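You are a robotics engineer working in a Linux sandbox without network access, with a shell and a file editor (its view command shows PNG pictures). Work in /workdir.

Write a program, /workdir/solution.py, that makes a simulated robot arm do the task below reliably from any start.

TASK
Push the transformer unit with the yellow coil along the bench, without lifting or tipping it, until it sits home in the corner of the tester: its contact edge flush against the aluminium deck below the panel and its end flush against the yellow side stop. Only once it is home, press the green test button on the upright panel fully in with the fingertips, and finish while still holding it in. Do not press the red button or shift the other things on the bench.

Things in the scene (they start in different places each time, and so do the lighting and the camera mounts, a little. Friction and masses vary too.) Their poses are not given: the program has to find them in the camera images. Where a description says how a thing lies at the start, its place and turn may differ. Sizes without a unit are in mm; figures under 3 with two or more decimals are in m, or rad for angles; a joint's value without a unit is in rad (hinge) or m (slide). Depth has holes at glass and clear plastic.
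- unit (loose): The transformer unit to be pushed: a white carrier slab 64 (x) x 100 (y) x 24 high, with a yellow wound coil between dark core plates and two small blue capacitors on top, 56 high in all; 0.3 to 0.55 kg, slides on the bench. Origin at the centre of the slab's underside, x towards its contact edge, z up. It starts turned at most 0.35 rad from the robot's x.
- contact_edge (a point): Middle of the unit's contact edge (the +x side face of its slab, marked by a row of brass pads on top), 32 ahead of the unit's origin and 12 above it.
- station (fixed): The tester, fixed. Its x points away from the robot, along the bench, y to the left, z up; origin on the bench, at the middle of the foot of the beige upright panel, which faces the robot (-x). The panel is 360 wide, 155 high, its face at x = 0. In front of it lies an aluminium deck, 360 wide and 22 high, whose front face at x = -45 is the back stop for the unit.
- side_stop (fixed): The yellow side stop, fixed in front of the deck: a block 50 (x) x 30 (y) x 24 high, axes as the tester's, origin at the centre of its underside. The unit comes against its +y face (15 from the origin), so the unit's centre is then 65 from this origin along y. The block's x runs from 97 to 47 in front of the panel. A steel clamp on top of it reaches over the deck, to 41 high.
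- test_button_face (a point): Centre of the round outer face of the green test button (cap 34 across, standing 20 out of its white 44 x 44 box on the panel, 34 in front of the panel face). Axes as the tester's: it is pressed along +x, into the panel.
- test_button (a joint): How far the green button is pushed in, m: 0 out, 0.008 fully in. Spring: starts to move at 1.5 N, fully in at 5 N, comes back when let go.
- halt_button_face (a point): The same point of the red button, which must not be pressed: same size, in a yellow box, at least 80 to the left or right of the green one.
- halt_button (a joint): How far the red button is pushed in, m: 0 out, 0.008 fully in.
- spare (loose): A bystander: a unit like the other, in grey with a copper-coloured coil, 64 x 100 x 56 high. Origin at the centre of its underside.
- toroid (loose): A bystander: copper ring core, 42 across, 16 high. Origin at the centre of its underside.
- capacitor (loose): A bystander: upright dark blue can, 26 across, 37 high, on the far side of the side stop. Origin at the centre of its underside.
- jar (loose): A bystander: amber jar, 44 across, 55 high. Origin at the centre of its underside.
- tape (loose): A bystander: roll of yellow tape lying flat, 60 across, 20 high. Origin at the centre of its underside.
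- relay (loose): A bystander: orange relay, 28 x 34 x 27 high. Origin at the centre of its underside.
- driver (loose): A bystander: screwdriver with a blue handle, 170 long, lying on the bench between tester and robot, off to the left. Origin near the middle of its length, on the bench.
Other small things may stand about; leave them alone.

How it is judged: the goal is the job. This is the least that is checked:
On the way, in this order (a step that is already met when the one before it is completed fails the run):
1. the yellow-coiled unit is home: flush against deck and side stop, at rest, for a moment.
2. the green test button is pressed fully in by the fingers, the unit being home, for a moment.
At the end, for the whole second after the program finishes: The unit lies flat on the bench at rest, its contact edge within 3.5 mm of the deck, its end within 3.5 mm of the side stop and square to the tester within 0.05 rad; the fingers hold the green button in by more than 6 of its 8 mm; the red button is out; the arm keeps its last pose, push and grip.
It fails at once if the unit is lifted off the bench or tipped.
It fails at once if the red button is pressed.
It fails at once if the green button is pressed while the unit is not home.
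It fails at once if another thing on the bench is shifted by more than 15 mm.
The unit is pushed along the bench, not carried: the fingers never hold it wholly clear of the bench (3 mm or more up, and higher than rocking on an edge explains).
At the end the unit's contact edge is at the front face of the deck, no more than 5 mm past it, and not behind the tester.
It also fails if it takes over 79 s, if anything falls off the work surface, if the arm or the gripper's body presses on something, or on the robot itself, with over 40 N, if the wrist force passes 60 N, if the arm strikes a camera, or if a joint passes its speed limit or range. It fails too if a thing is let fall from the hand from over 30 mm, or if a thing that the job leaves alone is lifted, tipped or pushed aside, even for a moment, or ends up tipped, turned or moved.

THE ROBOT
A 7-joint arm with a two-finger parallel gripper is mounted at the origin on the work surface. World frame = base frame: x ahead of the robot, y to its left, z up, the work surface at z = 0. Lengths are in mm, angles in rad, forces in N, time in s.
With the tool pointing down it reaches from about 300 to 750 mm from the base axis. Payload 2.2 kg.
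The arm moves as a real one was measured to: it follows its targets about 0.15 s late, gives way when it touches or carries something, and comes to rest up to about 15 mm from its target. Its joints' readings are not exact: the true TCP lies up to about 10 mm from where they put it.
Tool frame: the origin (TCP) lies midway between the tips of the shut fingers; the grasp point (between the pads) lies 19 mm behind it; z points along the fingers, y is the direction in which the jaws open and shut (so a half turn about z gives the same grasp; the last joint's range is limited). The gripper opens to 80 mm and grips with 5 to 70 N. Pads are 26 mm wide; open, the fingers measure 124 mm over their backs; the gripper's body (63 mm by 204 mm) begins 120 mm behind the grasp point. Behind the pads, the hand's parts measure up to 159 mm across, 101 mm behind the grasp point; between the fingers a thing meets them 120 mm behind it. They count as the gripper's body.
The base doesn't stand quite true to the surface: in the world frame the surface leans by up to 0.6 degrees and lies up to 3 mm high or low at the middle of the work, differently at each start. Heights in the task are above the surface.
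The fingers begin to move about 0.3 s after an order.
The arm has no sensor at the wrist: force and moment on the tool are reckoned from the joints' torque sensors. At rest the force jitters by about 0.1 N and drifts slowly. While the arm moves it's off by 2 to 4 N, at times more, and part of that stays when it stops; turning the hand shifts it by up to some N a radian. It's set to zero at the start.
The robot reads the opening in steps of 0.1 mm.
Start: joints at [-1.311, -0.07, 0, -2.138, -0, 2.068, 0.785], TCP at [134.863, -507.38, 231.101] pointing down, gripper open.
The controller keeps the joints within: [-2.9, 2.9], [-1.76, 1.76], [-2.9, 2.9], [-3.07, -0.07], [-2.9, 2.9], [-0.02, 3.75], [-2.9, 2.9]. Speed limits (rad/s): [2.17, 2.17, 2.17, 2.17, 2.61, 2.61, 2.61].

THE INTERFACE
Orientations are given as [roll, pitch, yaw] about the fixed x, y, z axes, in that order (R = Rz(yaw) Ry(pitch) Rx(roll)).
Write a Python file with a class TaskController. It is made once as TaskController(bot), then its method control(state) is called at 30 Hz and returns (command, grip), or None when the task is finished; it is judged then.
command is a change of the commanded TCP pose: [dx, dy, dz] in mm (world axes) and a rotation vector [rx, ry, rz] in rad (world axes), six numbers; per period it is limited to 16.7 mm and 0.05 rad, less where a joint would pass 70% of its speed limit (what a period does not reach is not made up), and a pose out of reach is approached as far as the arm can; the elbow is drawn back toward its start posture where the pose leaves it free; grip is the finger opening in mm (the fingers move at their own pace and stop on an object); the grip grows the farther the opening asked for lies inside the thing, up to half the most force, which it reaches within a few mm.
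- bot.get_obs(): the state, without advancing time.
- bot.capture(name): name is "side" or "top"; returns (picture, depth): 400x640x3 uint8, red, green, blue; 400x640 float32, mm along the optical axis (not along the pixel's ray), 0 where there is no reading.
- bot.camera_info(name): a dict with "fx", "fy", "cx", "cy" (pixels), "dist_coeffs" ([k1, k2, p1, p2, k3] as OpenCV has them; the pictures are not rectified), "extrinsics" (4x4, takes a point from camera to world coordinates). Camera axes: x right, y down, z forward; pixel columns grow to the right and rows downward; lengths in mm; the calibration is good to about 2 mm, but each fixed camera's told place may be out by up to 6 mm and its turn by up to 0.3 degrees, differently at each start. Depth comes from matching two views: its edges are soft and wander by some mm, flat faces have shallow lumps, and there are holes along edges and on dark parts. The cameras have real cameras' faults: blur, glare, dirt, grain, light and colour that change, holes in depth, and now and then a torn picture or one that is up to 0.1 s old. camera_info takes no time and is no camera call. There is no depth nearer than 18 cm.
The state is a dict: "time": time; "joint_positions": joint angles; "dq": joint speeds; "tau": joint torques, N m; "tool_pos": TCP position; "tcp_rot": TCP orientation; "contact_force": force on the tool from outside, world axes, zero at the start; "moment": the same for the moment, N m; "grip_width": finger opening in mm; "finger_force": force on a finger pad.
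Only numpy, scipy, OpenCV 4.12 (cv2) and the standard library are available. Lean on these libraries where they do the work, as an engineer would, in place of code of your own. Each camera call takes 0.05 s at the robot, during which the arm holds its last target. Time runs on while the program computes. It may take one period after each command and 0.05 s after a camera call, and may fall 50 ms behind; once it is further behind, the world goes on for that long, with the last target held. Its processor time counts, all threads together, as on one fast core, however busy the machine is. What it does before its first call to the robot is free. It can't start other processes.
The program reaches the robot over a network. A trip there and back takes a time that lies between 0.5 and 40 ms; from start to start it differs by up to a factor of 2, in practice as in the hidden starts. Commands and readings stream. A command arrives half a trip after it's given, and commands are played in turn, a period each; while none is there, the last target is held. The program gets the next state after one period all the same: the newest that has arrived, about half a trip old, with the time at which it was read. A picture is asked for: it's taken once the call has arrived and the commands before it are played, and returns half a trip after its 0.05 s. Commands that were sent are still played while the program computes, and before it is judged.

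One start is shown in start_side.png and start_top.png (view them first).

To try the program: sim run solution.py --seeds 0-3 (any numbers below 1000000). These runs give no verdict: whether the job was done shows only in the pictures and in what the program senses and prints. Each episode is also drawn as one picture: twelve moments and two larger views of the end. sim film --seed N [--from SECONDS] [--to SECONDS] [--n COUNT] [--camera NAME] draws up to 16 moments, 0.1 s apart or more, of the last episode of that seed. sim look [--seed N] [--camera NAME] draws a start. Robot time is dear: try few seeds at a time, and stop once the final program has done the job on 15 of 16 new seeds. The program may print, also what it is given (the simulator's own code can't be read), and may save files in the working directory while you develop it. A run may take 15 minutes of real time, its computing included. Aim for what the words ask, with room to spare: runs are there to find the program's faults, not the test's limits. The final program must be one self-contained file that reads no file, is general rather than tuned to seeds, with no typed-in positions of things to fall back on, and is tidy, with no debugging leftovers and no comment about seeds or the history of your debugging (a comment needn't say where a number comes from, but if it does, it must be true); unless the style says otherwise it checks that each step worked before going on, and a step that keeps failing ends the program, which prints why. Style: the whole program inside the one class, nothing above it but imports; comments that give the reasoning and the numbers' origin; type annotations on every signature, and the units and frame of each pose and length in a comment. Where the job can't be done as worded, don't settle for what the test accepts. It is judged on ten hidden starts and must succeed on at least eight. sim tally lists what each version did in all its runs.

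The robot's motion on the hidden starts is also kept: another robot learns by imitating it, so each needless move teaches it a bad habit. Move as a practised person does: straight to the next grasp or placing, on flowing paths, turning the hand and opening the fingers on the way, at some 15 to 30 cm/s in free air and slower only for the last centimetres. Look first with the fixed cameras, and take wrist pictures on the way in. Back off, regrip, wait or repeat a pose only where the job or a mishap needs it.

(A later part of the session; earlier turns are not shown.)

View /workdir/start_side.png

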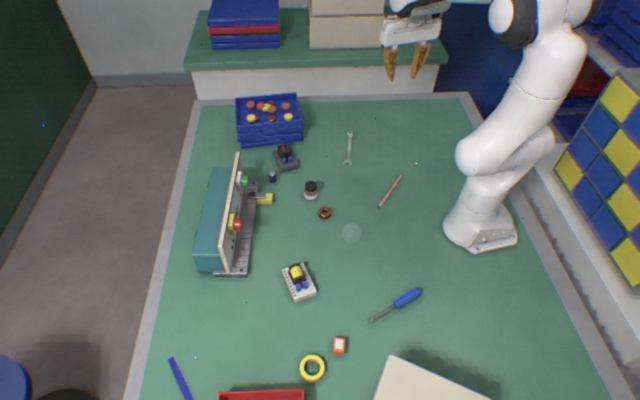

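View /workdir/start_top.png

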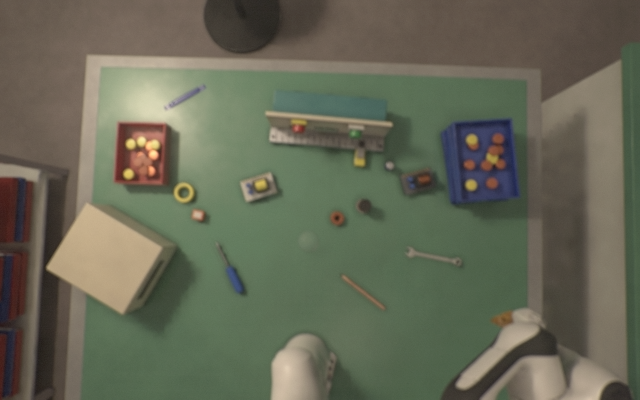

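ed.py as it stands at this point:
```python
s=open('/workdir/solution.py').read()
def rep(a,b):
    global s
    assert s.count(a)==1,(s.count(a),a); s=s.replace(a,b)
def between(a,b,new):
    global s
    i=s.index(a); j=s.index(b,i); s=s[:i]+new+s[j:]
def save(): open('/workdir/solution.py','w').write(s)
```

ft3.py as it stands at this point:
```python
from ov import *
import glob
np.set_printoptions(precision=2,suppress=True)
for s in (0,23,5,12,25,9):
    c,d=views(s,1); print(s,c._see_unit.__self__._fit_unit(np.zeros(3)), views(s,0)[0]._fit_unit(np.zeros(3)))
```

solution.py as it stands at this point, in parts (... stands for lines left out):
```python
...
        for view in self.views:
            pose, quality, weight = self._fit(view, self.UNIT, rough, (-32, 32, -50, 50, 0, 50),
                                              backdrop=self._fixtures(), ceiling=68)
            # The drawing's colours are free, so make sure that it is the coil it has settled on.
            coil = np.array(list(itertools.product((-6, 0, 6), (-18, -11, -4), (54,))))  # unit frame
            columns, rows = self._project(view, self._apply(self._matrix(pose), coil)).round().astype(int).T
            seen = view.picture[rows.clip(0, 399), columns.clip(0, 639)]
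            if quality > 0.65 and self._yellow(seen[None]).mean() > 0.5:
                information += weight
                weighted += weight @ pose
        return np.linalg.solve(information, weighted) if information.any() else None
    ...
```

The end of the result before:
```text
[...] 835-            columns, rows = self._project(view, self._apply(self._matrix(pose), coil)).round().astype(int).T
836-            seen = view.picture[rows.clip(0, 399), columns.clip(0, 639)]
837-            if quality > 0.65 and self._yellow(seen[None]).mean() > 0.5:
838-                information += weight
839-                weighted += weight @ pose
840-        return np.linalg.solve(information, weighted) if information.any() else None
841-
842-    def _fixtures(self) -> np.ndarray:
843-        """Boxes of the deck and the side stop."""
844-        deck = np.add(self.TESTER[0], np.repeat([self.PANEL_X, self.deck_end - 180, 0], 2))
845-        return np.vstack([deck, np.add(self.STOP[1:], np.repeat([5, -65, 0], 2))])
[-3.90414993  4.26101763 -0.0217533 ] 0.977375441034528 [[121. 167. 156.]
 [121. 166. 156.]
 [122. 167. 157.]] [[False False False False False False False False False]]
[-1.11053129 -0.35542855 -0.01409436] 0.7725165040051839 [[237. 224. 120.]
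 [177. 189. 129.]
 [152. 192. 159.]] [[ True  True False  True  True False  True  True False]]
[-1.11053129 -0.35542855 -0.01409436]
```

```bash
cd /workdir; python3 - <<'E'
from ed import *
between("            # The drawing's colours are free","                information += weight","""            # The drawing's colours are free, so make sure that it has settled on the coil: yellow and high.
            coil = np.array(list(itertools.product((-6, 0, 6), (-18, -11, -4), (54,))))  # unit frame
            columns, rows = self._project(view, self._apply(self._matrix(pose), coil)).round().astype(int).T
            at = rows.clip(0, 399)[None], columns.clip(0, 639)[None]
            heights = self._apply(view.pose, view.rays[at] * view.depth[at][..., None])[..., 2]
            if quality > 0.65 and np.mean(self._yellow(view.picture[at]) & (np.abs(heights - 54) < 16)) > 0.4:
""")
save()
E
python3 ft3.py; cat solution.py | sed -n 1,560p
```

```bash
cd /workdir; sed -n '560,$p' solution.py; awk 'length>120' solution.py
```

```text
0 [-3.34  1.28 -0.02] None
23 [-0.62  0.08  0.  ] None
5 [-3.06  0.17 -0.01] None
12 [-1.16  0.06 -0.02] None
25 [ 0.38 -0.97  0.  ] None
9 [-1.61 -0.12 -0.03] None
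import itertools
from collections import deque
from types import SimpleNamespace
from typing import Any, Callable, Generator, Optional, Sequence

import cv2
import numpy as np
from scipy.ndimage import uniform_filter1d
from scipy.spatial import ConvexHull
from scipy.spatial.transform import Rotation


class TaskController:
    """Pushes the transformer unit into the tester's corner, then holds the green button in.

    The unit is never gripped. The open fingertips straddle one corner of its slab, one on each
    face; two such contacts with friction make it follow the hand over a wide range of directions
    and turns ("stable pushing", Lynch and Mason). Strokes are planned inside that range and round
    the bystanders. The last centimetre into the corner, and the button, are done by force.

    Units: mm, rad, N, s. Frames:
      world: the robot's base frame.
      home:  the tester's axes, origin on the bench under the centre of the unit when it is home.
             Everything is in this frame unless a comment says otherwise.
      unit:  origin under the slab's centre, x towards the contact edge.
    A planar pose is (x, y, yaw). A hand pose is (x, y, z, yaw, tilt_x, tilt_y): the TCP, the
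    heading of the tool's x axis, and a rotation vector that tilts the tool from straight down.
    A box is (x0, x1, y0, y1, z0, z1).
    """

    class Failure(Exception):
        """The job cannot go on; the message says why."""

    class Mishap(Exception):
        """A stroke went wrong; looking again and replanning may mend it."""

    # ---- Shapes, mm. Outer sizes are the task's; the rest were fitted to camera pictures. ----
    HALF = np.array([32.0, 50.0])  # half the slab, unit frame; also where deck and stop are, home frame
    # Unit frame: slab, brass pads, core, coil, two capacitors. Boxes are listed in drawing order.
    UNIT = [(-32, 32, -50, 50, 0, 24), (23, 29, -42, 42, 24, 24.2), (-19, 19, -37, 19, 24, 47),
            (-13, 13, -25, 3, 47, 56), (-18, -3, 18, 32, 24, 42), (3, 18, 18, 32, 24, 42)]
    # Tester's frame: deck, housing, panel.
    TESTER = [(-45, 50, -180, 180, 0, 22), (12, 93, -169, 169, 22, 100), (0, 12, -180, 180, 22, 155)]
    # Side stop's frame: the deck behind it, block, clamp, clamp screw.
    STOP = [(27, 72, -60, 60, 0, 22), (-25, 25, -15, 15, 0, 24), (-2, 55, -13, 13, 24, 32),
            (29, 45, -8, 8, 32, 41)]
    PANEL_X = 77.0  # home frame: 32 to the deck's face and 45 of deck
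    BUTTON_X = PANEL_X - 34.0  # home frame: the buttons' faces when out

    # ---- Planning ----
    CELL = 2.0  # mm, cell of the obstacle maps
    MAP_ORIGIN = np.array([-400.0, -250.0])  # mm, home frame
    MAP_SHAPE = (340, 440)
    LAYERS = (4.0, 35.0, 80.0, 140.0)  # mm: one obstacle map for what stands above each height
    FINGER_FRICTION = 0.6  # assumed; a cautious value for rubber on plastic
    SUPPORT_RADIUS = 55.0  # mm, friction moment / friction force; 59 if only the slab's corners bear
    TIP_HEIGHT = 7.5  # mm, lowest point of the fingers over the bench; the slab is 24 high
    STANDOFF = 14.0  # mm from each face when the fingers come down: arm and camera errors
    SHORT = 10.0  # mm before deck or stop where force takes over from position, for the same reason
    GRAZE = -3.0  # mm of clearance that still count as passing: the maps draw things that much too large
    SWING = 0.15  # rad, more than the unit turns askew between the fingers
    REGRIP_COST = 220.0  # a change of stance is worth this many mm of pushing

    # ---- Motion ----
    PERIOD = 1 / 30  # s
    LAG = 0.19  # s from giving a target to reading the arm there, measured
    STIFFNESS = 0.6  # N/mm, measured by pressing on the deck
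    GAIN = 2.5  # 1/s, integral action against the 5 mm or so that joint friction leaves; the arm rings at 1.6 Hz
    FREE_SPEED, TOUCH_SPEED, PUSH_SPEED = 290.0, 40.0, 110.0  # mm/s
    ACCELERATION = 550.0  # mm/s^2
    TURN_RADIUS = 290.0  # mm/rad: weighs turning against travel, so 1 rad/s at most
    USUAL_OFFSET = np.array([8.0, -3.0, 3.0])  # mm, mean error of the TCP's reading, measured by touch
    FORWARD = np.array([1.0, -1.0, -1.0])  # the senses of x, y, z that lead into deck, stop and bench

    def __init__(self, bot: Any) -> None:
        self.bot = bot
        self.state: dict = {}
        self.grip = 80.0  # mm
        self.stances = [self._corner_stance(sx, sy, la, lb) for sx in (-1, 1) for sy in (-1, 1)
                        for la, lb in ((58, 46), (68, 36), (54, 30), (44, 38), (70, 22), (26, 22))]
        self.end_stance = self._end_stance()
        self.views = [self._make_view(name) for name in ("top", "side")]
        self.job = self._job()

    def control(self, state: dict) -> Optional[tuple[np.ndarray, float]]:
        self.state = state
        try:
            command = next(self.job, None)
        except self.Failure as why:
            print(f"Stopped at {state['time']:.1f} s: {why}")
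            return None
        return None if command is None else (command, self.grip)

    # ------------------------------------------------------------------ the job

    def _job(self) -> Generator[np.ndarray, None, None]:
        unit = self._survey()
        self._start_servo()
        for _ in range(6):
            if self.state["time"] > 55:  # a further try and the button would not fit into 79 s
                break
            try:
                strokes = self._plan(unit)
                if not (strokes[0].to_deck or strokes[0].to_stop):
                    unit = yield from self._reposition(strokes[0])
                    continue
                for stroke in strokes:
                    yield from self._push(stroke)
                yield from self._go_to_button()
                unit = self._see_unit(np.zeros(3))
                if not self._is_home(unit):
                    unit = self._see_unit(np.zeros(3))  # a single picture may be torn
                if unit is None:
                    yield from self._stand_clear()
                    unit = self._find_unit()
                    if self._is_home(unit):
                        yield from self._go_to_button()
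                if self._is_home(unit):
                    yield from self._press_button()
                    print(f"Done at {self.state['time']:.1f} s: unit home (off by {unit[0]:.1f} mm, {unit[1]:.1f} mm, "
                          f"{unit[2]:.3f} rad), green button held in with {self.force[0]:.0f} N.")
                    return
                print(f"The unit is not home but at {unit.round(2)}; pushing again.")
            except self.Mishap as why:
                print(f"Mishap at {self.state['time']:.1f} s: {why}; looking again.")
                yield from self._stand_clear()
                unit = self._find_unit()
        raise self.Failure("the unit would not go home, so the button was left alone")

    def _is_home(self, unit: Optional[np.ndarray]) -> bool:
        """The task's 3.5 mm and 0.05 rad, less a little for the error of the measurement."""
        return unit is not None and unit[0] > -2.8 and unit[1] < 2.8 and abs(unit[2]) < 0.045 \
            and np.abs(unit[:2]).max() < 6

    def _reposition(self, stroke: SimpleNamespace) -> Generator[np.ndarray, None, np.ndarray]:
        """A stroke that ends on the open bench; returns the planar pose that the unit reached."""
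        yield from self._push(stroke)
        planned, stance = stroke.path[-1], stroke.stance
        unit = self._see_unit(planned)
        if unit is None:
            unit = self._locate_unit()
        if unit is None:
            return planned  # hidden by the arm; the next landing feels for it
        # Each fingertip ended on its face of the slab, which tells where the hand truly is.
        tips = self._turn(planned[:2] + self._turn(stance.contacts, planned[2]) - unit[:2], -unit[2])
        gaps = self._turn(np.diag(tips) - stance.back * self.HALF, unit[2])
        if np.abs(gaps).max() < 15:  # otherwise the unit has slipped away from the fingers
            self._rebase(gaps)
        return unit

    def _push(self, stroke: SimpleNamespace) -> Generator[np.ndarray, None, None]:
        """Fly to the unit, come down beside it, push it along the stroke, and let go."""
        stance = stroke.stance
        path = self._hand_at(stance, stroke.path)
        path[:, 3] += self._half_turns(path)
        landing = path[0].copy()
        landing[:2] += self._turn(stance.back * self.STANDOFF, stroke.path[0, 2])
        approach = self._flight(landing, stance is self.end_stance, path[0])
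        # Slow down in proportion to the way left: the arm overshoots if it has to brake hard.
        left = np.linalg.norm(approach[:, :3] - path[0, :3], axis=1)
        speed = np.minimum(self.FREE_SPEED, self.TOUCH_SPEED + 2.2 * np.maximum(left - 8, 0))
        self.landed = False

        def watch() -> None:
            height = self._hand()[2]
            if self.ref[2] > 50:  # 0.3 s later, when they start, the fingers are above the unit
                self.grip = stance.opening
            if 40 < height and not self.landed:
                self.force_zero += 0.25 * self.force  # in free air all that is felt is sensor error
            self.landed = self.landed or np.linalg.norm(self.ref[:2] - landing[:2]) < 2 and height < 40
            if self.force[2] < -4.5:
                if height > stance.hand[2] + 7:
                    raise self.Mishap("a finger came down on something")
                self.offset[2] = min(self.offset[2] + 0.7, 12.0)  # the bench is higher than thought
            if np.linalg.norm(self.force) > 20:
                raise self.Mishap("the push is blocked")

        # Along the deck only friction presses the unit sideways: a light force is all that is wanted.
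        most = (5.0 if stance is self.end_stance else np.inf, np.inf, np.inf)
        seats = stroke.to_deck or stroke.to_stop
        yield from self._follow(np.vstack([approach, path[1:]]),
                                np.r_[speed, np.full(len(path) - 1, self.PUSH_SPEED)],
                                watch, self.TOUCH_SPEED if seats else 0.0, most)
        if seats:
            yield from self._seat(stroke)
        yield from self._ease_off(self._turn(stance.back, stroke.path[-1, 2]))

    def _seat(self, stroke: SimpleNamespace) -> Generator[np.ndarray, None, None]:
        """By force: press the unit flat on the deck, slide it to the side stop, or both in turn."""
        stance, end = stroke.stance, stroke.path[-1]
        seated = stance.hand[:2].copy()  # mm, where the TCP belongs when the unit is home
        if stroke.to_deck:
            # Held between two loaded fingers the unit would jam askew. So the hand swings about the
            # finger on the long side, which frees the other, and gives way along the deck.
            pivot, other = stance.contacts
            before, after = self._hand_at(stance, np.array([end, self._swung(stance, end)]))
            yield from self._bear((42, 0), (12, 2), after - before, settle=0.1)
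            seated = np.array([pivot[0] + self._turn(seated - pivot, self.SWING)[0],
                               other[1] + self._turn(seated - other, self.SWING)[1]])
        if stroke.to_stop:
            left = end[1]  # mm to the stop
            if left > 40:
                self._rebase(np.zeros(2))
                slide = np.linspace(self.ref, self.ref + [4, 20 - left, 0, 0, 0, 0], 20)
                yield from self._follow(slide, np.full(20, 80.0), self._check_free, self.TOUCH_SPEED, (5, np.inf, 3.5))
                left = 20
            yield from self._bear((42 * stroke.to_deck, left + 42), (5, 15))
        # Deck and stop tell where the hand truly is.
        learnt = np.where([stroke.to_deck, stroke.to_stop], self._hand()[:2] - seated, 0.0)
        if np.abs(learnt).max() > 16:  # more than the arm and the cameras can err
            raise self.Mishap("the hand did not stop where the tester should stop it")
        self._rebase(learnt)

    def _go_to_button(self) -> Generator[np.ndarray, None, None]:
        """Rise from the unit to just before the green button, shutting the fingers on the way."""
        goal = self._button_pose()
        goal[0] -= 42
        rise = self.ref.copy()
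        rise[:3] = (rise[0] - 12, rise[1] + 8, max(rise[2], 95))

        def watch() -> None:
            if self.ref[2] > 45:  # 0.3 s later, when they start, the fingers are above the unit
                self.grip = 0.0
            self._check_free()

        path = self._rounded([self.ref, rise, goal], [(45, 60)])
        yield from self._follow(path, np.full(len(path), self.FREE_SPEED), watch)

    def _button_pose(self) -> np.ndarray:
        """Hand pose at which the tips of the shut fingers just touch the middle of the green cap."""
        # The fingers point down and forwards; more tilt would straighten the wrist into a singularity.
        # The hand stays turned as it was for pushing, which leaves the unit in the cameras' sight.
        tilt = 0.37
        face = np.array([self.BUTTON_X, *self.button])
        heading = -0.4
        along = np.array([np.cos(heading), np.sin(heading)])
        # The tips form a 26 mm edge; it is its upper corner that touches.
        tcp = face - 13 * np.r_[np.cos(tilt) * along, np.sin(tilt)]
        pose = np.r_[tcp, heading, tilt * along[1], -tilt * along[0]]
        pose[3] += self._half_turns(pose[None])
        return pose

    def _press_button(self) -> Generator[np.ndarray, None, None]:
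        """Press with twice the 5 N that bottom the button, and check the depth reached."""
        touch = self._button_pose()
        for _ in range(45):
            if self.state["grip_width"] < 12:
                break
            yield self._servo(self.ref)
        else:
            raise self.Failure("the fingers do not shut")
        near = touch.copy()
        near[0] -= 5

        def watch() -> None:
            if self._hand()[0] < touch[0] - 12:
                self.force_zero += 0.25 * self.force
            self._check_free()

        try:
            yield from self._follow(np.linspace(self.ref, near, 12), np.full(12, self.PUSH_SPEED), watch,
                                    self.TOUCH_SPEED)
            yield from self._bear((46, 0), (15, np.inf), settle=0.3)
        except self.Mishap as why:
            raise self.Failure(f"the green button was missed: {why}")
        # Fully in is 8 mm; fingers that had missed the cap would stop on its box at 20 mm.
        depth = self._hand()[0] - touch[0]
        if not 2 < depth < 16:
            raise self.Failure(f"the fingers stopped {depth:.0f} mm past the button's face instead of 8")

    def _stand_clear(self) -> Generator[np.ndarray, None, None]:
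        """After a mishap: unload the fingers, rise, and get out of the cameras' way."""
< truncated lines 279-344 >
... off its way, sideways
        self.trim = np.clip(self.trim + gain * self.PERIOD * error, -limit, limit)
        position = self._apply(self.world_from_home, ref[:3] + self.offset + self.trim[:3])
        rotation = axes.inv() * Rotation.from_rotvec(self.trim[3:]) * self._attitude(ref)
        move, turn = position - self.sent[0], (rotation * self.sent[1].inv()).as_rotvec()
        # The robot drops whatever exceeds 16.7 mm or 0.05 rad; stay below that and keep count.
        share = 1 / max(1.0, np.linalg.norm(move) / 16.0, np.linalg.norm(turn) / 0.049)
        self.sent = (self.sent[0] + share * move, Rotation.from_rotvec(share * turn) * self.sent[1])
        return share * np.r_[move, turn]

    def _rebase(self, learnt: np.ndarray) -> None:
        """Add `learnt` (x, y, mm) to the hand's known error and restart ref at the hand, without a jolt."""
        self.offset[:2] += learnt
        ref = np.r_[self._hand()[:2], self.ref[2:]]
        self.trim[:2] += self.ref[:2] - ref[:2] - learnt
        self.ref = ref
        self.history = deque([(self.state["time"], ref)], maxlen=20)

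    def _follow(self, path: np.ndarray, speed: np.ndarray, watch: Callable[[], None], end_speed: float = 0.0,
                most: Sequence[float] = (np.inf,) * 3) -> Generator[np.ndarray, None, None]:
        """Run along closely spaced hand poses, as fast as `speed` (mm/s each) and ACCELERATION allow."""
        steps = np.diff(path, axis=0) * np.repeat([1.0, self.TURN_RADIUS], 3)
        lengths = np.maximum(np.linalg.norm(steps, axis=1), 1e-6)
        bends = np.linalg.norm(np.diff(steps / lengths[:, None], axis=0), axis=1)
        radii = (lengths[1:] + lengths[:-1]) / 2 / np.maximum(bends, 1e-6)
        v = np.minimum(speed, np.r_[0, np.maximum(np.sqrt(self.ACCELERATION * radii), 30), end_speed])
        for i in range(len(lengths)):
            v[i + 1] = min(v[i + 1], np.sqrt(v[i] ** 2 + 2 * self.ACCELERATION * lengths[i]))
        for i in reversed(range(len(lengths))):
            v[i] = min(v[i], np.sqrt(v[i + 1] ** 2 + 2 * self.ACCELERATION * lengths[i]))
        times = np.r_[0, np.cumsum(2 * lengths / np.maximum(v[1:] + v[:-1], 1.0))]
        # A running mean over 0.3 s takes out the jerks that would set the arm ringing.
        ticks = np.arange(-3 * self.PERIOD, times[-1] + (1 if end_speed else 5) * self.PERIOD, self.PERIOD)
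        refs = np.column_stack([np.interp(ticks, times, column) for column in path.T])
        refs = uniform_filter1d(refs, 9, axis=0, mode="nearest")
        tick, rate = 0.0, 1.0
        while tick < len(refs) - 1:
            # Just before coming down between things, ease off if the hand has yet to find its line.
            sinking = 22 < self.ref[2] < 70 and refs[int(tick) + 1, 2] < refs[int(tick), 2]
            rate += 0.2 * (np.clip(1.8 - self.slip / 5, 0.25, 1.0) ** sinking - rate)
            tick += rate
            yield self._servo(np.array([np.interp(tick, range(len(refs)), column) for column in refs.T]), most=most)
            watch()

    def _bear(self, reach: Sequence[float], force: Sequence[float], swing: Any = 0.0,
              settle: float = 0.15) -> Generator[np.ndarray, None, None]:
        """Feel forwards (+x, -y) by up to `reach` mm until the hand has stood for `settle` s bearing `force` N.

        `swing` is a change of the hand pose to be made over the first 0.4 s.
        """
        trail: deque = deque(maxlen=round(settle / self.PERIOD) + 1)
        enough = np.where(np.array(reach) > 0, 0.65 * np.array(force), -np.inf)
        for tick in range(150):
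            # The limit downwards keeps the fingertips from dragging on the bench.
            yield self._servo(self.ref + swing / 12 * (tick < 12), (*reach, 0), (*force, 3.5))
            if tick > 16 and np.all(self.force[:2] * self.FORWARD[:2] > enough):
                trail.append(self._hand()[:2])
                if len(trail) == trail.maxlen and np.linalg.norm(trail[-1] - trail[0]) < 0.5:
                    return
            else:
                trail.clear()
        raise self.Mishap("no firm stop was felt where one should be")

    def _ease_off(self, back: np.ndarray) -> Generator[np.ndarray, None, None]:
        """Draw back level until the fingers are off the unit: rising under load could lift its edge."""
        # The arm's spring unwinds by what it bears, and 5 mm more as the joints' friction turns round.
        self.back = back
        unwind = 5 * back - self.force[:2] / self.STIFFNESS
        for _ in range(8):
            self.trim[:2] += unwind / 8
            yield self._servo(self.ref + np.r_[back / 2, 0, 0, 0, 0])

    def _flight(self, landing: np.ndarray, low: bool, touch: np.ndarray) -> np.ndarray:
        """Hand poses from here over the bystanders, down to `landing` and on to `touch`."""
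        # 95 mm clears the tallest bystander (56); beside the tester the way leads over its panel (155).
        beside = landing[0] > -10 and landing[1] > self.deck_end
        cruise = 200.0 if beside else 80.0 if low else 95.0
        points, blends = [self.ref], []
        above = np.r_[landing[:2], cruise, landing[3:]]
        if self.ref[2] < cruise - 10:
            points.append(np.r_[self.ref[:2] + 8 * self.back, cruise, self.ref[3:]])
            blends.append((35, 60))
        else:
            # A straight line across the bench would pass too near the robot's base: bow it outwards.
            base = self._apply(self.home_from_world, np.zeros(3))[:2]
            middle = (self.ref + above) / 2
            radius = np.linalg.norm(middle[:2] - base)
            middle[:2] = base + (middle[:2] - base) * max(1.0, 410 / radius)
            points.append(middle)
            blends.append((400, 400))
        return self._rounded([*points, above, landing, touch], [*blends, (130, 35 if low else 55), (8, 8)])

    @staticmethod
    def _rounded(points: list[np.ndarray], blends: list[tuple[float, float]]) -> np.ndarray:
        """A line through hand poses, its corners rounded from and to the given distances (mm)."""
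        u = np.linspace(0, 1, 24, endpoint=False)[:, None]
        pieces, last = [], points[0]
        for i, lengths in enumerate(blends, 1):
            corner = points[i]
            enter, leave = (corner + (other - corner) * min(0.62 if i == 1 and other is points[0] else 0.48,
                                                           length / max(np.linalg.norm((other - corner)[:3]), 1e-6))
                            for other, length in zip((points[i - 1], points[i + 1]), lengths))
            pieces += [last + (enter - last) * u, (1 - u) ** 2 * enter + 2 * u * (1 - u) * corner + u ** 2 * leave]
            last = leave
        return np.vstack([*pieces, np.linspace(last, points[-1], 24)])

    def _half_turns(self, path: np.ndarray) -> float:
        """The multiple of pi to add to the path's yaw: least turning that suits the last joint's range."""
        def last_joint(poses: np.ndarray) -> np.ndarray:
            # With the tool down it is the start value plus the arm's bearing less the tool's yaw.
            place = self._apply(self.world_from_home, poses[:, :3])
            return 0.785 + np.arctan2(place[:, 1], place[:, 0]) - poses[:, 3] - self.tester_yaw

        def cost(turn: float) -> float:
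            # 2.45 of the joint's 2.9 rad: the tool's tilt takes up to 0.4 more.
            excess = max(0.0, np.abs(last_joint(path) - turn).max() - 2.45)
            return abs(path[0, 3] + turn - self.ref[3]) + 100 * excess

        return min(np.pi * np.arange(-2, 3), key=cost)

    # ------------------------------------------------------------------ stances and planning

    def _corner_stance(self, sx: int, sy: int, along_side: float, along_end: float) -> SimpleNamespace:
        """Open fingers astride the slab's corner (sx, sy), touching the given distances (mm) from it."""
        contacts = np.array([[32, 50 - along_side], [32 - along_end, 50]]) * [sx, sy]  # unit frame
        normals = np.array([[-sx, 0], [0, -sy]])
        opening = float(np.hypot(along_side, along_end))
        ahead = -np.array([sx * along_side, sy * along_end]) / opening
        # Leaning back a little makes the very tips touch, and keeps the hand off the buttons.
        tilt = 0.18
        hand = np.r_[contacts.mean(0) - 13 * np.cos(tilt) * ahead, self.TIP_HEIGHT + 13 * np.sin(tilt),
                     np.arctan2(ahead[1], ahead[0]), tilt * ahead[1], -tilt * ahead[0]]
        # The wrenches the two contacts can exert span a cone; the unit follows the hand while its
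        # motion (vx, vy, SUPPORT_RADIUS * turn) lies inside it.
        edges = []
        for point, normal in zip(contacts, normals):
            for side in (-1, 1):
                f = normal + side * self.FINGER_FRICTION * normal[::-1]
                edges.append([*f, (point[0] * f[1] - point[1] * f[0]) / self.SUPPORT_RADIUS])
        facets = ConvexHull([[0, 0, 0], *edges]).equations
        return SimpleNamespace(hand=hand, opening=opening, contacts=contacts, back=np.array([sx, sy], float),
                               cone=-facets[np.abs(facets[:, 3]) < 1e-9, :3], hull=self._hull(hand, opening))

    def _end_stance(self) -> SimpleNamespace:
        """Shut fingers behind the slab's +y end, within its width, for sliding it along the deck."""
        # Off centre away from the deck, and turned a little, so that the leading end hugs the deck.
        hand = np.array([-11.0, 55.5, self.TIP_HEIGHT + 1, 0.03, -0.2, 0.0])  # unit frame
        return SimpleNamespace(hand=hand, opening=0.0, back=np.array([0.0, 1.0]), hull=self._hull(hand, 0.0))

    def _hull(self, hand: np.ndarray, opening: float) -> list[np.ndarray]:
        """Outline points (x, y, unit frame) of fingers and hand, one set for each of LAYERS."""
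        jaw = opening / 2
        # (distance behind the TCP, half width, places along the jaws' axis): the fingers are wedges.
        sections = [(12, 13, (jaw, jaw + 7)), (50, 13, (jaw, jaw + 17)), (118, 15, (jaw + 20, jaw + 40)),
                    (140, 32, (0, 50, 102))]
        return [(self._attitude(hand).apply([(x, side * y, -up) for x in (-half, 0, half) for side in (-1, 1)
                                             for y in places]) + hand[:3])[:, :2] for up, half, places in sections]

    def _hand_at(self, stance: SimpleNamespace, poses: np.ndarray) -> np.ndarray:
        """The hand's poses that go with the unit's planar poses."""
        hand, yaw = stance.hand, poses[:, 2]
        return np.c_[poses[:, :2] + self._turn(hand[:2], yaw), np.full(len(poses), hand[2]), hand[3] + yaw,
                     self._turn(hand[4:], yaw)]

    def _plan(self, unit: np.ndarray) -> list[SimpleNamespace]:
        """The cheapest strokes that bring the unit home from planar pose `unit`."""
        if self._clearance(self.loose_map, np.vstack([self._outline(), self._outline() / 3]), np.zeros(3)) < self.GRAZE:
            raise self.Failure("a bystander lies in the unit's home place; the job can't be done without shifting it")
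        cost, strokes = self._plan_docking(unit)
        direct = np.linalg.norm(unit[:2])
        if cost > direct + max(len(strokes), 1) * self.REGRIP_COST + 60:
            # First push the unit to a place from which the corner can be reached.
            vias = np.array(list(itertools.product(np.arange(-230, -30, 25), np.arange(40, 420, 25),
                                                   (0, unit[2] / 2, unit[2]))))
            vias = vias[np.linalg.norm(vias[:, :2] - unit[:2], axis=1) > 20]
            paths = self._paths(unit, vias, (0.0, -0.2, 0.2), (1.0,))
            costs = np.array([self._stroke_costs(stance, paths) for stance in self.stances])
            first = costs.min(0) + self.REGRIP_COST
            hope = first + np.linalg.norm(paths[:, -1, :2], axis=1) + 40 * np.abs(paths[:, -1, 2])
            tried = set()
            for i in np.argsort(hope):
                if hope[i] >= cost or len(tried) == 20:
                    break
                if tuple(paths[i, -1, :2].round()) not in tried:
                    tried.add(tuple(paths[i, -1, :2].round()))
                    rest, more = self._plan_docking(paths[i, -1])
                    if first[i] + rest < cost:
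                        cost = first[i] + rest
                        strokes = [SimpleNamespace(stance=self.stances[costs[:, i].argmin()], path=paths[i],
                                                   to_deck=False, to_stop=False), *more]
        if not np.isfinite(cost):
            raise self.Failure("no way to push the unit home without touching a bystander")
        return strokes

    def _plan_docking(self, unit: np.ndarray) -> tuple[float, list[SimpleNamespace]]:
        """Cost and strokes from `unit`: straight into the corner, or to the deck and then along it."""
        goals = [(-self.SHORT, y, 0) for y in (20, 28, 60, 85, 110, 135)]
        paths = self._paths(unit, np.array(goals), (0, -0.1, 0.1, -0.22, 0.22, -0.36, 0.36), (0.6, 0.8, 1.0))
        if unit[0] > -self.SHORT - 6 and abs(unit[2]) < 0.2 and -6 < unit[1] < self.deck_end - 50:
            paths = np.tile(unit, (1, paths.shape[1], 1))  # it is at the deck already
        ends, which = np.unique(paths[:, -1, 1], return_inverse=True)
        slides = np.linspace(np.outer(ends, [0, 1, 0]), 0, 20, axis=1)  # flush along the deck, to home
        blocked = self._clearance(self.loose_map, self._outline(), slides).min(1) < self.GRAZE
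        # If a finger behind the unit would meet a bystander on the way, the shut fingers take over at its end.
        room = self._hand_clearance(self.end_stance, slides + [0, self.STANDOFF, 0]).min(1)
        regrip = np.where(blocked | (ends < 40), np.inf, ends + self.REGRIP_COST + self._risk(room))
        best: tuple[float, list[SimpleNamespace]] = (np.inf, [])
        for stance in self.stances:
            if tuple(stance.back) != (-1, 1):  # only from this corner do the fingers push towards both stops
                continue
            # On the deck the hand's place is known, which is as good as 6 mm more room.
            room = self._hand_clearance(stance, slides + self._swung(stance, np.zeros(3))) + 6
            stay = np.where(blocked, np.inf, 1.4 * np.abs(ends) + self._risk(room.min(1)))
            change = regrip + self._risk(room[:, 0])
            costs = self._stroke_costs(stance, paths) + np.minimum(stay, change)[which]
            costs += 2 * abs(stance.contacts[0, 1])  # a finger in the middle of the side squares the unit best
            i = int(costs.argmin())
            if costs[i] < best[0]:
                end = which[i]
                strokes = [SimpleNamespace(stance=stance, path=paths[i], to_deck=True, to_stop=stay[end] <= change[end])]
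                if not strokes[0].to_stop:
                    strokes.append(SimpleNamespace(stance=self.end_stance, path=self._lane(ends[end]),
                                                   to_deck=False, to_stop=True))
```

```text
                                                   to_deck=False, to_stop=True))
                best = (costs[i], strokes)
        return best

    def _swung(self, stance: SimpleNamespace, unit: np.ndarray) -> np.ndarray:
        """Planar pose `unit`, turned to yaw SWING about the finger on its long side."""
        pivot = stance.contacts[0]
        return np.r_[unit[:2] + self._turn(pivot, unit[2]) - self._turn(pivot, self.SWING), self.SWING]

    def _lane(self, y: float) -> np.ndarray:
        """Planar poses for sliding along the deck from `y` (mm), drifting into it to keep the unit flush."""
        u = np.linspace(0, 1, 20)
        return np.c_[12 * np.sqrt(u), y + (self.SHORT - y) * u, 0 * u]

    @staticmethod
    def _paths(start: np.ndarray, goals: np.ndarray, bows: Sequence[float], turned: Sequence[float]) -> np.ndarray:
        """Parabolas of planar poses to each goal, [path, sample, pose].

        `bows` bend them sideways by a share of their length; the turn is over by the share `turned`.
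        """
        u = np.linspace(0, 1, 20)[:, None]
        change = (goals - start)[:, None, :]
        left = change[..., [1, 0]] * [-1, 1]
        return np.concatenate([start + np.concatenate([change[..., :2] * u + left * bow * 2 * u * (1 - u),
                                                       change[..., 2:] * np.minimum(u / share, 1)], axis=-1)
                               for bow in bows for share in turned])

    def _stroke_costs(self, stance: SimpleNamespace, paths: np.ndarray) -> np.ndarray:
        """Each path's length (mm), plus what it risks in slipping or in touching things."""
        steps = np.diff(paths, axis=1)
        lengths = np.linalg.norm(steps[..., :2], axis=-1).sum(1)
        twists = np.concatenate([self._turn(steps[..., :2], -paths[:, 1:, 2] + steps[..., 2] / 2),
                                 steps[..., 2:] * self.SUPPORT_RADIUS], axis=-1)
        twists /= np.linalg.norm(twists, axis=-1, keepdims=True) + 1e-9
        margin = np.where(lengths > 0, (twists @ stance.cone.T).min((1, 2)), 1.0)  # rad inside the cone
        costs = np.full(len(paths), np.inf)
        start = paths[0, 0]
        landing = start + np.r_[self._turn(stance.back * self.STANDOFF, start[2]), 0]
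        landing_risk = self._risk(self._hand_clearance(stance, landing[None])[0])
        keep = np.flatnonzero(margin > 0)
        if not len(keep) or not np.isfinite(landing_risk):
            return costs
        paths = paths[keep]
        outline = self._outline()
        room = self._clearance(self.unit_map, outline, paths)
        # Where the unit starts close to something, it is enough that it moves away.
        room += np.maximum(0, 20 - room[:, :1]) * np.linspace(1, -2, paths.shape[1]).clip(0)
        room[lengths[keep] == 0] = 20
        corners = paths[..., None, :2] + self._turn(outline[::7], paths[..., 2:])
        in_deck = ((corners[..., 0] > self.HALF[0] + 1) & (corners[..., 1] < self.deck_end))[:, 3:].any((1, 2))
        costs[keep] = (lengths[keep] + landing_risk + self._risk(room.min(1))
                       + self._risk(self._hand_clearance(stance, paths).min(1))
                       + 250 * np.exp(-margin[keep] / 0.07) + np.where(in_deck & (lengths[keep] > 0), np.inf, 0))
        return costs

    @staticmethod
    def _risk(clearance: Any) -> np.ndarray:
        """Cost (mm of pushing) of passing something at this clearance (mm); the arm errs by some 5 mm."""
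        return np.where(clearance > 1, 800 * np.exp(-np.maximum(clearance, 0) / 6.5), np.inf)

    def _outline(self) -> np.ndarray:
        """28 points round the slab, every 7th a corner (unit frame, mm)."""
        corners = self.HALF * [[1, 1], [-1, 1], [-1, -1], [1, -1], [1, 1]]
        return np.vstack([np.linspace(a, b, 7, endpoint=False) for a, b in zip(corners, corners[1:])])

    def _hand_clearance(self, stance: SimpleNamespace, poses: np.ndarray) -> np.ndarray:
        return np.min([self._clearance(layer, points, poses) for layer, points in zip(self.maps, stance.hull)], axis=0)

    def _clearance(self, distances: np.ndarray, points: np.ndarray, poses: np.ndarray) -> np.ndarray:
        """Least distance (mm) from `points` (unit frame) to an obstacle, for each planar pose of the unit."""
        i, j = self._cells(poses[..., None, :2] + self._turn(points, poses[..., 2:]))
        return distances[i, j].min(-1)

    def _cells(self, places: np.ndarray) -> tuple[np.ndarray, np.ndarray]:
        cells = ((places - self.MAP_ORIGIN) / self.CELL + 0.5).astype(np.int32)
        return cells[..., 0].clip(0, self.MAP_SHAPE[0] - 1), cells[..., 1].clip(0, self.MAP_SHAPE[1] - 1)

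    # ------------------------------------------------------------------ seeing

    def _make_view(self, name: str) -> SimpleNamespace:
        info = self.bot.camera_info(name)
        matrix = np.array([[info["fx"], 0, info["cx"]], [0, info["fy"], info["cy"]], [0, 0, 1]])
        distortion = np.array(info["dist_coeffs"], float)
        x, y = cv2.initInverseRectificationMap(matrix, distortion, None, np.eye(3), (640, 400), cv2.CV_32FC1)
        # pose: camera to world at first; _survey makes it camera to home.
        return SimpleNamespace(name=name, matrix=matrix, distortion=distortion, pose=np.array(info["extrinsics"]),
                               rays=np.dstack([x, y, np.ones_like(x)]))

    def _shoot(self, view: SimpleNamespace, count: int) -> None:
        """Take pictures; the median of three removes a torn one and some of the noise."""
        for name, frames in zip(("picture", "depth"), zip(*(self.bot.capture(view.name) for _ in range(count)))):
            middle = frames[0]
            if count == 3:
                a, b, c = frames
                middle = np.maximum(np.minimum(a, b), np.minimum(np.maximum(a, b), c))
            setattr(view, name, middle.astype(np.float32))

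    def _cloud(self, view: SimpleNamespace) -> np.ndarray:
        """Each pixel's point (mm) in the frame of view.pose; a hole gives the camera's own place."""
        return cv2.transform(view.rays * view.depth[..., None], view.pose[:3])

    def _project(self, view: SimpleNamespace, points: np.ndarray) -> np.ndarray:
        local = self._apply(np.linalg.inv(view.pose), points.reshape(-1, 3))
        pixels, _ = cv2.projectPoints(local, np.zeros(3), np.zeros(3), view.matrix, view.distortion)
        return pixels.reshape(*points.shape[:-1], 2)

    def _survey(self) -> np.ndarray:
        """Find bench, tester, stop, button and bystanders; return the unit's planar pose.

        Each camera is tied to the home frame through what it sees itself, so the errors of the
        mounts drop out of all distances on the bench.
        """
        top = self.views[0]
        for view in self.views:
            self._shoot(view, 3)
        planes = np.array([self._level(view) for view in self.views])
        rough = self._rough_tester(top)
        testers = np.array([self._refer_to_tester(view, rough) for view in self.views])
        x, y, z = cv2.split(self._cloud(top))
        block = (np.abs(x + 80) < 18) & (np.abs(y) < 185) & (z > 14) & (z < 36) & self._yellow(top.picture)
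        if block.sum() < 8:
            raise self.Failure("the side stop was not found")
        homes = []
        for view, tester in zip(self.views, testers):
            stop, quality, _ = self._fit(view, self.STOP, (-72, np.median(y[block]), 0),
                                         (-25, 20, -15, 15, 0, 24), turns=False)
            if quality < 0.5:
                raise self.Failure(f"the side stop is not clear in the {view.name} picture")
            # The yellow block tells x and y more sharply than the grey deck does.
            home = stop + (-5, 65, 0)
            view.pose = np.linalg.inv(self._matrix(home)) @ view.pose
            homes.append([*(tester[:2] + self._turn(home[:2], tester[2])), tester[2], home[1]])
        *home, shift = np.mean(homes, axis=0)
        self.deck_end = 180 - shift  # mm, y of the tester's left end
        self.tester_yaw = home[2]  # world
        # The bench is within 3 mm of z = 0, and a camera only within 6: believe them by half.
        self.world_from_home = self._bench_matrix(planes.mean(0) * [0.9, 0.9, 0.5]) @ self._matrix(home)
        self.home_from_world = np.linalg.inv(self.world_from_home)
        self.button = self._find_button()  # mm, (y, z) of the green cap's axis
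        unit = self._find_unit(again=False)
        self._map_obstacles(unit)
        return unit

    def _level(self, view: SimpleNamespace) -> np.ndarray:
        """Fit the bench (slope x, slope y, height mm; world) and make it the view's z = 0."""
        points = self._cloud(view)[::3, ::3].reshape(-1, 3).astype(float)
        points = points[(np.abs(points - [525, 0, 0]) < [275, 400, 25]).all(1)]
        if len(points) < 500:
            raise self.Failure(f"the {view.name} camera does not see the bench")
        terms = np.c_[points[:, :2] - [550, 0], np.ones(len(points))]
        plane = np.array([0, 0, np.median(points[:, 2])])
        for band in (10, 6, 5):
            near = np.abs(terms @ plane - points[:, 2]) < band
            plane = np.linalg.lstsq(terms[near], points[near, 2], rcond=None)[0]
        view.pose = np.linalg.inv(self._bench_matrix(plane)) @ view.pose
        return plane

    @staticmethod
    def _bench_matrix(plane: np.ndarray) -> np.ndarray:
        matrix = np.eye(4)
        matrix[:3, :3] = Rotation.from_rotvec([plane[1], -plane[0], 0]).as_matrix()
        matrix[:3, 3] = [550, 0, plane[2]] - matrix[:3, :3] @ [550, 0, 0]
        return matrix

    def _rough_tester(self, view: SimpleNamespace) -> np.ndarray:
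        """The tester's planar pose (levelled world), from the only thin 360 mm ridge about 155 mm high."""
        points = self._cloud(view)
        ridge = (np.abs(points[..., 2] - 152) < 22) & (points[..., 0] > 300)
        count, labels = cv2.connectedComponents(cv2.morphologyEx(ridge.astype(np.uint8), cv2.MORPH_CLOSE,
                                                                 np.ones((5, 5))))
        points, labels = points[ridge][:, :2], labels[ridge]
        best, least = None, 60.0
        for label in range(1, count):
            part = points[labels == label]
            if len(part) < 150:
                continue
            dx, dy = cv2.fitLine(part, cv2.DIST_HUBER, 0, 0.01, 0.01).ravel()[:2]
            yaw = np.arctan2(-dx * np.sign(dy), abs(dy))
            local = self._turn(part, -yaw)
            low, high = np.percentile(local, [1, 99], axis=0)
            misfit = abs(high[1] - low[1] - 350) + max(0, high[0] - low[0] - 50)
            if misfit < least:
                centre = np.array([np.median(local[:, 0]), (low[1] + high[1]) / 2])
                best, least = np.r_[self._turn(centre, yaw), yaw], misfit
        if best is None:
            raise self.Failure("the tester was not found")
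        return best

    def _refer_to_tester(self, view: SimpleNamespace, rough: np.ndarray) -> np.ndarray:
        """Fit the tester and make its frame the view's; return its planar pose in the levelled world."""
        pose, quality, _ = self._fit(view, self.TESTER, rough, (-45, 93, -180, 180, 0, 155), rounds=12)
        if quality < 0.4:
            raise self.Failure(f"the tester is not clear in the {view.name} picture")
        view.pose = np.linalg.inv(self._matrix(pose)) @ view.pose
        return pose

    @staticmethod
    def _yellow(picture: np.ndarray) -> np.ndarray:
        """Yellow under any of the lights: not the green bench, not copper or orange."""
        r, g, b = cv2.split(picture)
        return (np.minimum(r, g) - b > 0.15 * (np.maximum(r, g) + 20)) & (r > 0.85 * g) & (g > 0.7 * r)

    def _find_button(self) -> np.ndarray:
        """(y, z) of the green cap, mm: where the two cameras' lines of sight to it meet."""
        normal, right = np.zeros((3, 3)), np.zeros(3)
        for view in self.views:
            x, y, z = cv2.split(self._cloud(view))
            r, g, b = cv2.split(view.picture)
            green = (g - np.maximum(r, b)) / (g + 20)
            zone = (np.abs(x - self.BUTTON_X - 8) < 22) & (np.abs(y - self.deck_end + 180) < 180) & (np.abs(z - 105) < 50)
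            green = cv2.GaussianBlur(green * zone, (0, 0), 1.5)
            _, peak, _, (column, row) = cv2.minMaxLoc(green)
            if peak < 0.08:
                raise self.Failure(f"the green button was not found in the {view.name} picture")
            _, labels = cv2.connectedComponents((green > peak / 2).astype(np.uint8))
            ray = view.pose[:3, :3] @ view.rays[labels == labels[row, column]].mean(0)
            across = np.eye(3) - np.outer(ray, ray) / (ray @ ray)
            normal += across
            right += across @ view.pose[:3, 3]
        centre = np.linalg.solve(normal, right)
        if abs(centre[0] - self.BUTTON_X - 10) > 12:  # the cap's middle is 10 mm behind its face
            raise self.Failure("the cameras disagree about the green button")
        return centre[1:]

    def _find_unit(self, again: bool = True) -> np.ndarray:
        """The unit's planar pose, wherever it is; from the pictures in hand first, unless `again`."""
        for fresh in (again, True):
            if fresh:
                for view in self.views:
                    self._shoot(view, 3)
            unit = self._locate_unit()
            if unit is not None:
                return unit
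        raise self.Failure("the unit with the yellow coil was not found")

    def _locate_unit(self) -> Optional[np.ndarray]:
        """The unit's planar pose, from the yellow coil 56 mm up that has the right heights round it."""
        top = self.views[0]
        points = self._cloud(top)
        coil = (np.abs(points[..., 2] - 53) < 14) & (np.abs(points[..., :2] - [-80, 150]) < [320, 400]).all(-1)
        count, labels, stats, centres = cv2.connectedComponentsWithStats((coil & self._yellow(top.picture)).astype(np.uint8))
        best, least = None, 9.0  # mm of mean height error; the unit gives about 5
        for label in range(1, count):
            if stats[label, cv2.CC_STAT_AREA] < 20:
                continue
            centre = points[labels == label].mean(0)[:2]
            column, row = centres[label].astype(int)
            near = points[max(row - 30, 0):row + 30, max(column - 30, 0):column + 30].reshape(-1, 3)
            near = near[(np.linalg.norm(near[:, :2] - centre, axis=1) < 70) & (near[:, 2] < 80)]
            for yaw in np.arange(-1.5, 1.55, 0.1):
                origin = centre + self._turn(np.array([0, 10]), yaw)  # the coil sits off the slab's centre
                x, y = self._turn(near[:, :2] - origin, -yaw).T
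                height = np.zeros(len(near))
                for x0, x1, y0, y1, _, z1 in self.UNIT:
                    height[(x > x0) & (x < x1) & (y > y0) & (y < y1)] = z1
                height[(near[:, 0] > self.HALF[0]) & (near[:, 1] < self.deck_end)] = 22  # the deck
                misfit = np.minimum(np.abs(height - near[:, 2]), 20).mean()
                if misfit < least:
                    best, least = np.r_[origin, yaw], misfit
        return None if best is None else self._fit_unit(best)

    def _see_unit(self, expected: np.ndarray) -> Optional[np.ndarray]:
        """The unit's planar pose if it is near `expected` and not hidden by the arm, else None."""
        for view in self.views:
            self._shoot(view, 1)
        return self._fit_unit(expected)

    def _fit_unit(self, rough: np.ndarray) -> Optional[np.ndarray]:
        """Both cameras' fits of the unit, weighted by what each can tell."""
        information, weighted = np.zeros((3, 3)), np.zeros(3)
        for view in self.views:
            pose, quality, weight = self._fit(view, self.UNIT, rough, (-32, 32, -50, 50, 0, 50),
                                              backdrop=self._fixtures(), ceiling=68)
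            # The drawing's colours are free, so make sure that it has settled on the coil: yellow and high.
            coil = np.array(list(itertools.product((-6, 0, 6), (-18, -11, -4), (54,))))  # unit frame
            columns, rows = self._project(view, self._apply(self._matrix(pose), coil)).round().astype(int).T
            at = rows.clip(0, 399)[None], columns.clip(0, 639)[None]
            heights = self._apply(view.pose, view.rays[at] * view.depth[at][..., None])[..., 2]
            if quality > 0.65 and np.mean(self._yellow(view.picture[at]) & (np.abs(heights - 54) < 16)) > 0.4:
                information += weight
                weighted += weight @ pose
        return np.linalg.solve(information, weighted) if information.any() else None

    def _fixtures(self) -> np.ndarray:
        """Boxes of the deck and the side stop."""
        deck = np.add(self.TESTER[0], np.repeat([self.PANEL_X, self.deck_end - 180, 0], 2))
        return np.vstack([deck, np.add(self.STOP[1:], np.repeat([5, -65, 0], 2))])

    def _fit(self, view: SimpleNamespace, boxes: Sequence, rough: Sequence[float], region: Sequence[float],
             backdrop: Sequence = (), turns: bool = True, ceiling: float = np.inf,
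             rounds: int = 8) -> tuple[np.ndarray, float, np.ndarray]:
        """Refine a planar pose by drawing the boxes and matching the drawing to the picture.

        Only pixels round the box `region` count, and none on things higher than `ceiling` (mm).
        Each face's colour is solved for, so the lighting does not matter. Returns the pose, the
        share of the picture's variance explained, and the pose's information matrix.
        """
        pose = np.array(rough, float)
        size = np.hypot(region[1] - region[0], region[3] - region[2]) / 2
        steps = np.diag([1.5, 1.5, 1.5 / size])[:3 if turns else 2]  # about half a pixel each
        faces = 1 + 5 * (len(backdrop) + len(boxes))
        hidden = np.zeros(view.depth.shape, np.uint8)
        shade = np.ones(view.depth.shape, np.float32)
        if np.isfinite(ceiling):
            height = view.depth * (view.rays @ view.pose[2, :3].astype(np.float32)) + view.pose[2, 3]
            hidden = cv2.dilate(((height > ceiling) & (view.depth > 0)).astype(np.uint8), np.ones((7, 7)))
        for _ in range(rounds):
            outline = self._project(view, self._apply(self._matrix(pose), self._corners([region])[0]))
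            low = np.maximum(outline.min(0).astype(int) - 7, 0)
            high = np.minimum(outline.max(0).astype(int) + 8, [640, 400])
            (width, rows), window = high - low, np.s_[low[1]:high[1], low[0]:high[0]]
            if min(width, rows) < 10:
                return pose, 0.0, np.zeros((3, 3))
            mask = np.zeros((rows, width), np.uint8)
            cv2.fillConvexPoly(mask, cv2.convexHull(np.round(outline - low).astype(np.int32)), 1)
            whole = cv2.dilate(mask, np.ones((9, 9))) > 0
            mask = whole & (hidden[window] == 0)
            if mask.sum() < 0.3 * whole.sum():
                return pose, 0.0, np.zeros((3, 3))
            seen = view.picture[window][mask]

            def draw(at: np.ndarray) -> np.ndarray:
                return self._draw(view, [(backdrop, np.zeros(3)), (boxes, at)], low, high)

            def paint(labels: np.ndarray) -> np.ndarray:
                small = cv2.resize(colours[labels], (width, rows), interpolation=cv2.INTER_AREA)
                return cv2.GaussianBlur(small, (0, 0), 1.1)[mask]

            labels = draw(pose)
            pixel = np.arange(4 * rows)[:, None] // 4 * width + np.arange(4 * width) // 4
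            cover = np.bincount((pixel * faces + labels).ravel(), minlength=rows * width * faces) / 16
            cover = cv2.GaussianBlur(cover.astype(np.float32).reshape(rows, width, faces), (0, 0), 1.1)[mask]
            cover *= shade[window][mask][:, None]
            solver = np.linalg.solve(cover.T @ cover + np.eye(faces), cover.T)
            colours = (seen.mean(0) + solver @ (seen - shade[window][mask][:, None] * seen.mean(0))).astype(np.float32)
            # A shadow only scales the bench's colour, so differences along that colour count little.
            bench = colours[0] / np.linalg.norm(colours[0])
            metric = np.eye(3) - 0.65 * np.outer(bench, bench)
            model = paint(labels)

            def light_in(image: np.ndarray) -> np.ndarray:
                """The slowly varying factor that brings the drawing nearest to `image`."""
                sums = np.zeros((rows, width, 2), np.float32)
                sums[mask] = np.c_[(image * model).sum(1), (model * model).sum(1)]
                sums = cv2.GaussianBlur(sums, (0, 0), 2.5)[mask]
                return sums[:, :1] / (sums[:, 1:] + 1e-6)

            light = light_in(seen)
            shade[window][mask] = light[:, 0].clip(0.2, 3)
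            residual = (seen - light * model) @ metric
            slopes = []
            for step in steps:
                slope = light * (paint(draw(pose + step)) - paint(draw(pose - step))) / 2
                # What a change of colours or of light could mimic says nothing about the pose.
                slope -= cover @ (solver @ slope)
                slopes.append((slope - light_in(slope) * model) @ metric)
            slopes = np.stack(slopes, -1)
            error = np.linalg.norm(residual, axis=1)
            scale = np.median(error) + 0.1
            robust = (slopes / (1 + (error / (3 * scale)) ** 2)[:, None, None]).reshape(-1, len(steps))
            normal = robust.T @ slopes.reshape(-1, len(steps)) + 1e-3 * np.eye(len(steps))
            change = np.linalg.solve(normal, robust.T @ residual.ravel())
            pose += np.clip(change, -2, 2) @ steps
            if np.abs(change).max() < 0.08:
                break
        quality = 1 - (error ** 2).sum() / (((seen - seen.mean(0)) @ metric) ** 2).sum()
        per_step = np.linalg.pinv(steps)
        return pose, quality, per_step @ normal @ per_step.T / scale ** 2

    def _draw(self, view: SimpleNamespace, things: list[tuple[Sequence, np.ndarray]], low: np.ndarray,
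              high: np.ndarray) -> np.ndarray:
        """Face numbers (0: bench) of (boxes, planar pose) pairs between two pixels, at 4 x 4 samples a pixel."""
        labels = np.zeros(4 * (high - low)[::-1], np.uint8)
        faces = ((0, -1, [0, 1, 3, 2]), (0, 1, [4, 6, 7, 5]), (1, -1, [0, 4, 5, 1]), (1, 1, [2, 3, 7, 6]),
                 (2, 1, [1, 5, 7, 3]))  # (axis, sense of the normal, corners)
        label = 0
        for boxes, pose in things:
            if not len(boxes):
                continue
            corners, matrix = self._corners(boxes), self._matrix(pose)
            eye = self._apply(np.linalg.inv(matrix), view.pose[:3, 3])
            pixels = self._project(view, self._apply(matrix, corners))
            pixels = np.round(((pixels - low + 0.5) * 4 - 0.5) * 16).astype(np.int32)
            for box, outline in zip(corners, pixels):
                for axis, sense, face in faces:
                    label += 1
                    if sense * (eye[axis] - box[face[0], axis]) > 0:
                        cv2.fillConvexPoly(labels, outline[face], label, cv2.LINE_8, 4)
        return labels

    def _map_obstacles(self, unit: np.ndarray) -> None:
        """Distance maps (mm) of everything on the bench but the unit, from the top camera."""
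        top = self.views[0]
        points = self._cloud(top)
        holes = top.depth == 0
        # Depth is lumpy by some 2 mm, so a low thing counts only if its colour is not the bench's too.
        chroma = cv2.GaussianBlur(top.picture, (0, 0), 0.8) + 10
        chroma = (255 * chroma / chroma.sum(-1, keepdims=True)).astype(np.uint8)
        foreign = cv2.absdiff(chroma, cv2.medianBlur(chroma, 61)).max(-1) > 9
        solid = ~holes & ((points[..., 2] > 11) | (points[..., 2] > 4.5) & foreign)
        # Clear things leave wide holes in the depth; they are taken as 30 mm high.
        glass = cv2.morphologyEx(holes.astype(np.uint8), cv2.MORPH_OPEN, np.ones((5, 5))) > 0
        rays = top.rays[glass] @ top.pose[:3, :3].T
        points[glass] = top.pose[:3, 3] + rays * (5 - top.pose[2, 3]) / rays[:, 2:]
        points[glass, 2] = 30
        points = points[solid | glass]
        # The unit and the tester are left out, with their blurred edges; the tester is drawn in exactly.
        on_unit = (np.abs(self._turn(points[:, :2] - unit[:2], -unit[2])) < self.HALF + 11).all(1)
        on_tester = (np.abs(points[:, :2] - [100, self.deck_end - 180]) < [79, 196]).all(1)
        on_stop = (np.abs(points[:, :2] - [5, -65]) < [34, 26]).all(1)
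        points = points[~(on_unit | on_tester | on_stop)]
        heights = np.zeros(self.MAP_SHAPE, np.float32)
        np.maximum.at(heights, self._cells(points[:, :2]), points[:, 2])
        heights = cv2.morphologyEx(heights, cv2.MORPH_CLOSE, np.ones((3, 3)))
        _, labels, stats, _ = cv2.connectedComponentsWithStats((heights > 0).astype(np.uint8))
        heights[stats[labels, cv2.CC_STAT_AREA] * self.CELL ** 2 < 130] = 0  # specks of noise

        def with_boxes(boxes: Sequence) -> np.ndarray:
            drawn = heights.copy()
            for x0, x1, y0, y1, _, z1 in boxes:
                (i0, i1), (j0, j1) = self._cells(np.array([[x0, y0], [x1, y1]]))
                drawn[i0:i1 + 1, j0:j1 + 1] = np.maximum(drawn[i0:i1 + 1, j0:j1 + 1], z1)
            return drawn

        def distances(blocked: np.ndarray) -> np.ndarray:
            outside, inside = (cv2.distanceTransform(side.astype(np.uint8), cv2.DIST_L2, 5)
                               for side in (~blocked, blocked))
            return self.CELL * (np.minimum(outside, 100) - inside)

        stop = self._fixtures()[1:]
        # Tester's frame, wherever the buttons are along the panel. The gripper's body passes over the caps.
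        buttons = [(-34, 0, -150, 150, 0, 139), (-14, 0, -150, 150, 0, 155)]
        tester = np.add([*self.TESTER, *buttons], np.repeat([self.PANEL_X, self.deck_end - 180, 0], 2))
        everything = with_boxes([*stop, *tester])
        self.maps = [distances(everything > layer) for layer in self.LAYERS]  # for the hand
        self.loose_map = distances(heights > self.LAYERS[0])
        # The unit may graze the deck's face, but must not catch on the tester's end or the stop's front.
        end = (self.HALF[0], self.PANEL_X + 95, self.deck_end - 4, self.deck_end, 0, 22)
        self.unit_map = distances(with_boxes([*stop, end]) > self.LAYERS[0])

    # ------------------------------------------------------------------ geometry

    @staticmethod
    def _turn(points: np.ndarray, angle: Any) -> np.ndarray:
        """Points (..., 2) turned about z by `angle`, which broadcasts."""
        c, s = np.cos(angle), np.sin(angle)
        return np.stack([c * points[..., 0] - s * points[..., 1], s * points[..., 0] + c * points[..., 1]], axis=-1)

    @staticmethod
    def _matrix(pose: Sequence[float]) -> np.ndarray:
        """The 4 x 4 matrix of a planar pose."""
        c, s = np.cos(pose[2]), np.sin(pose[2])
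        return np.array([[c, -s, 0, pose[0]], [s, c, 0, pose[1]], [0, 0, 1, 0], [0, 0, 0, 1]])

    @staticmethod
    def _apply(matrix: np.ndarray, points: np.ndarray) -> np.ndarray:
        return points @ matrix[:3, :3].T + matrix[:3, 3]

    @staticmethod
    def _corners(boxes: Sequence) -> np.ndarray:
        """[box, corner, xyz]; corner 4i + 2j + k lies at (x_i, y_j, z_k)."""
        return np.array(boxes, float).reshape(-1, 3, 2)[:, np.arange(3), list(itertools.product((0, 1), repeat=3))]
                strokes = [SimpleNamespace(stance=stance, path=paths[i], to_deck=True, to_stop=stay[end] <= change[end])]
            zone = (np.abs(x - self.BUTTON_X - 8) < 22) & (np.abs(y - self.deck_end + 180) < 180) & (np.abs(z - 105) < 50)
        count, labels, stats, centres = cv2.connectedComponentsWithStats((coil & self._yellow(top.picture)).astype(np.uint8))
```

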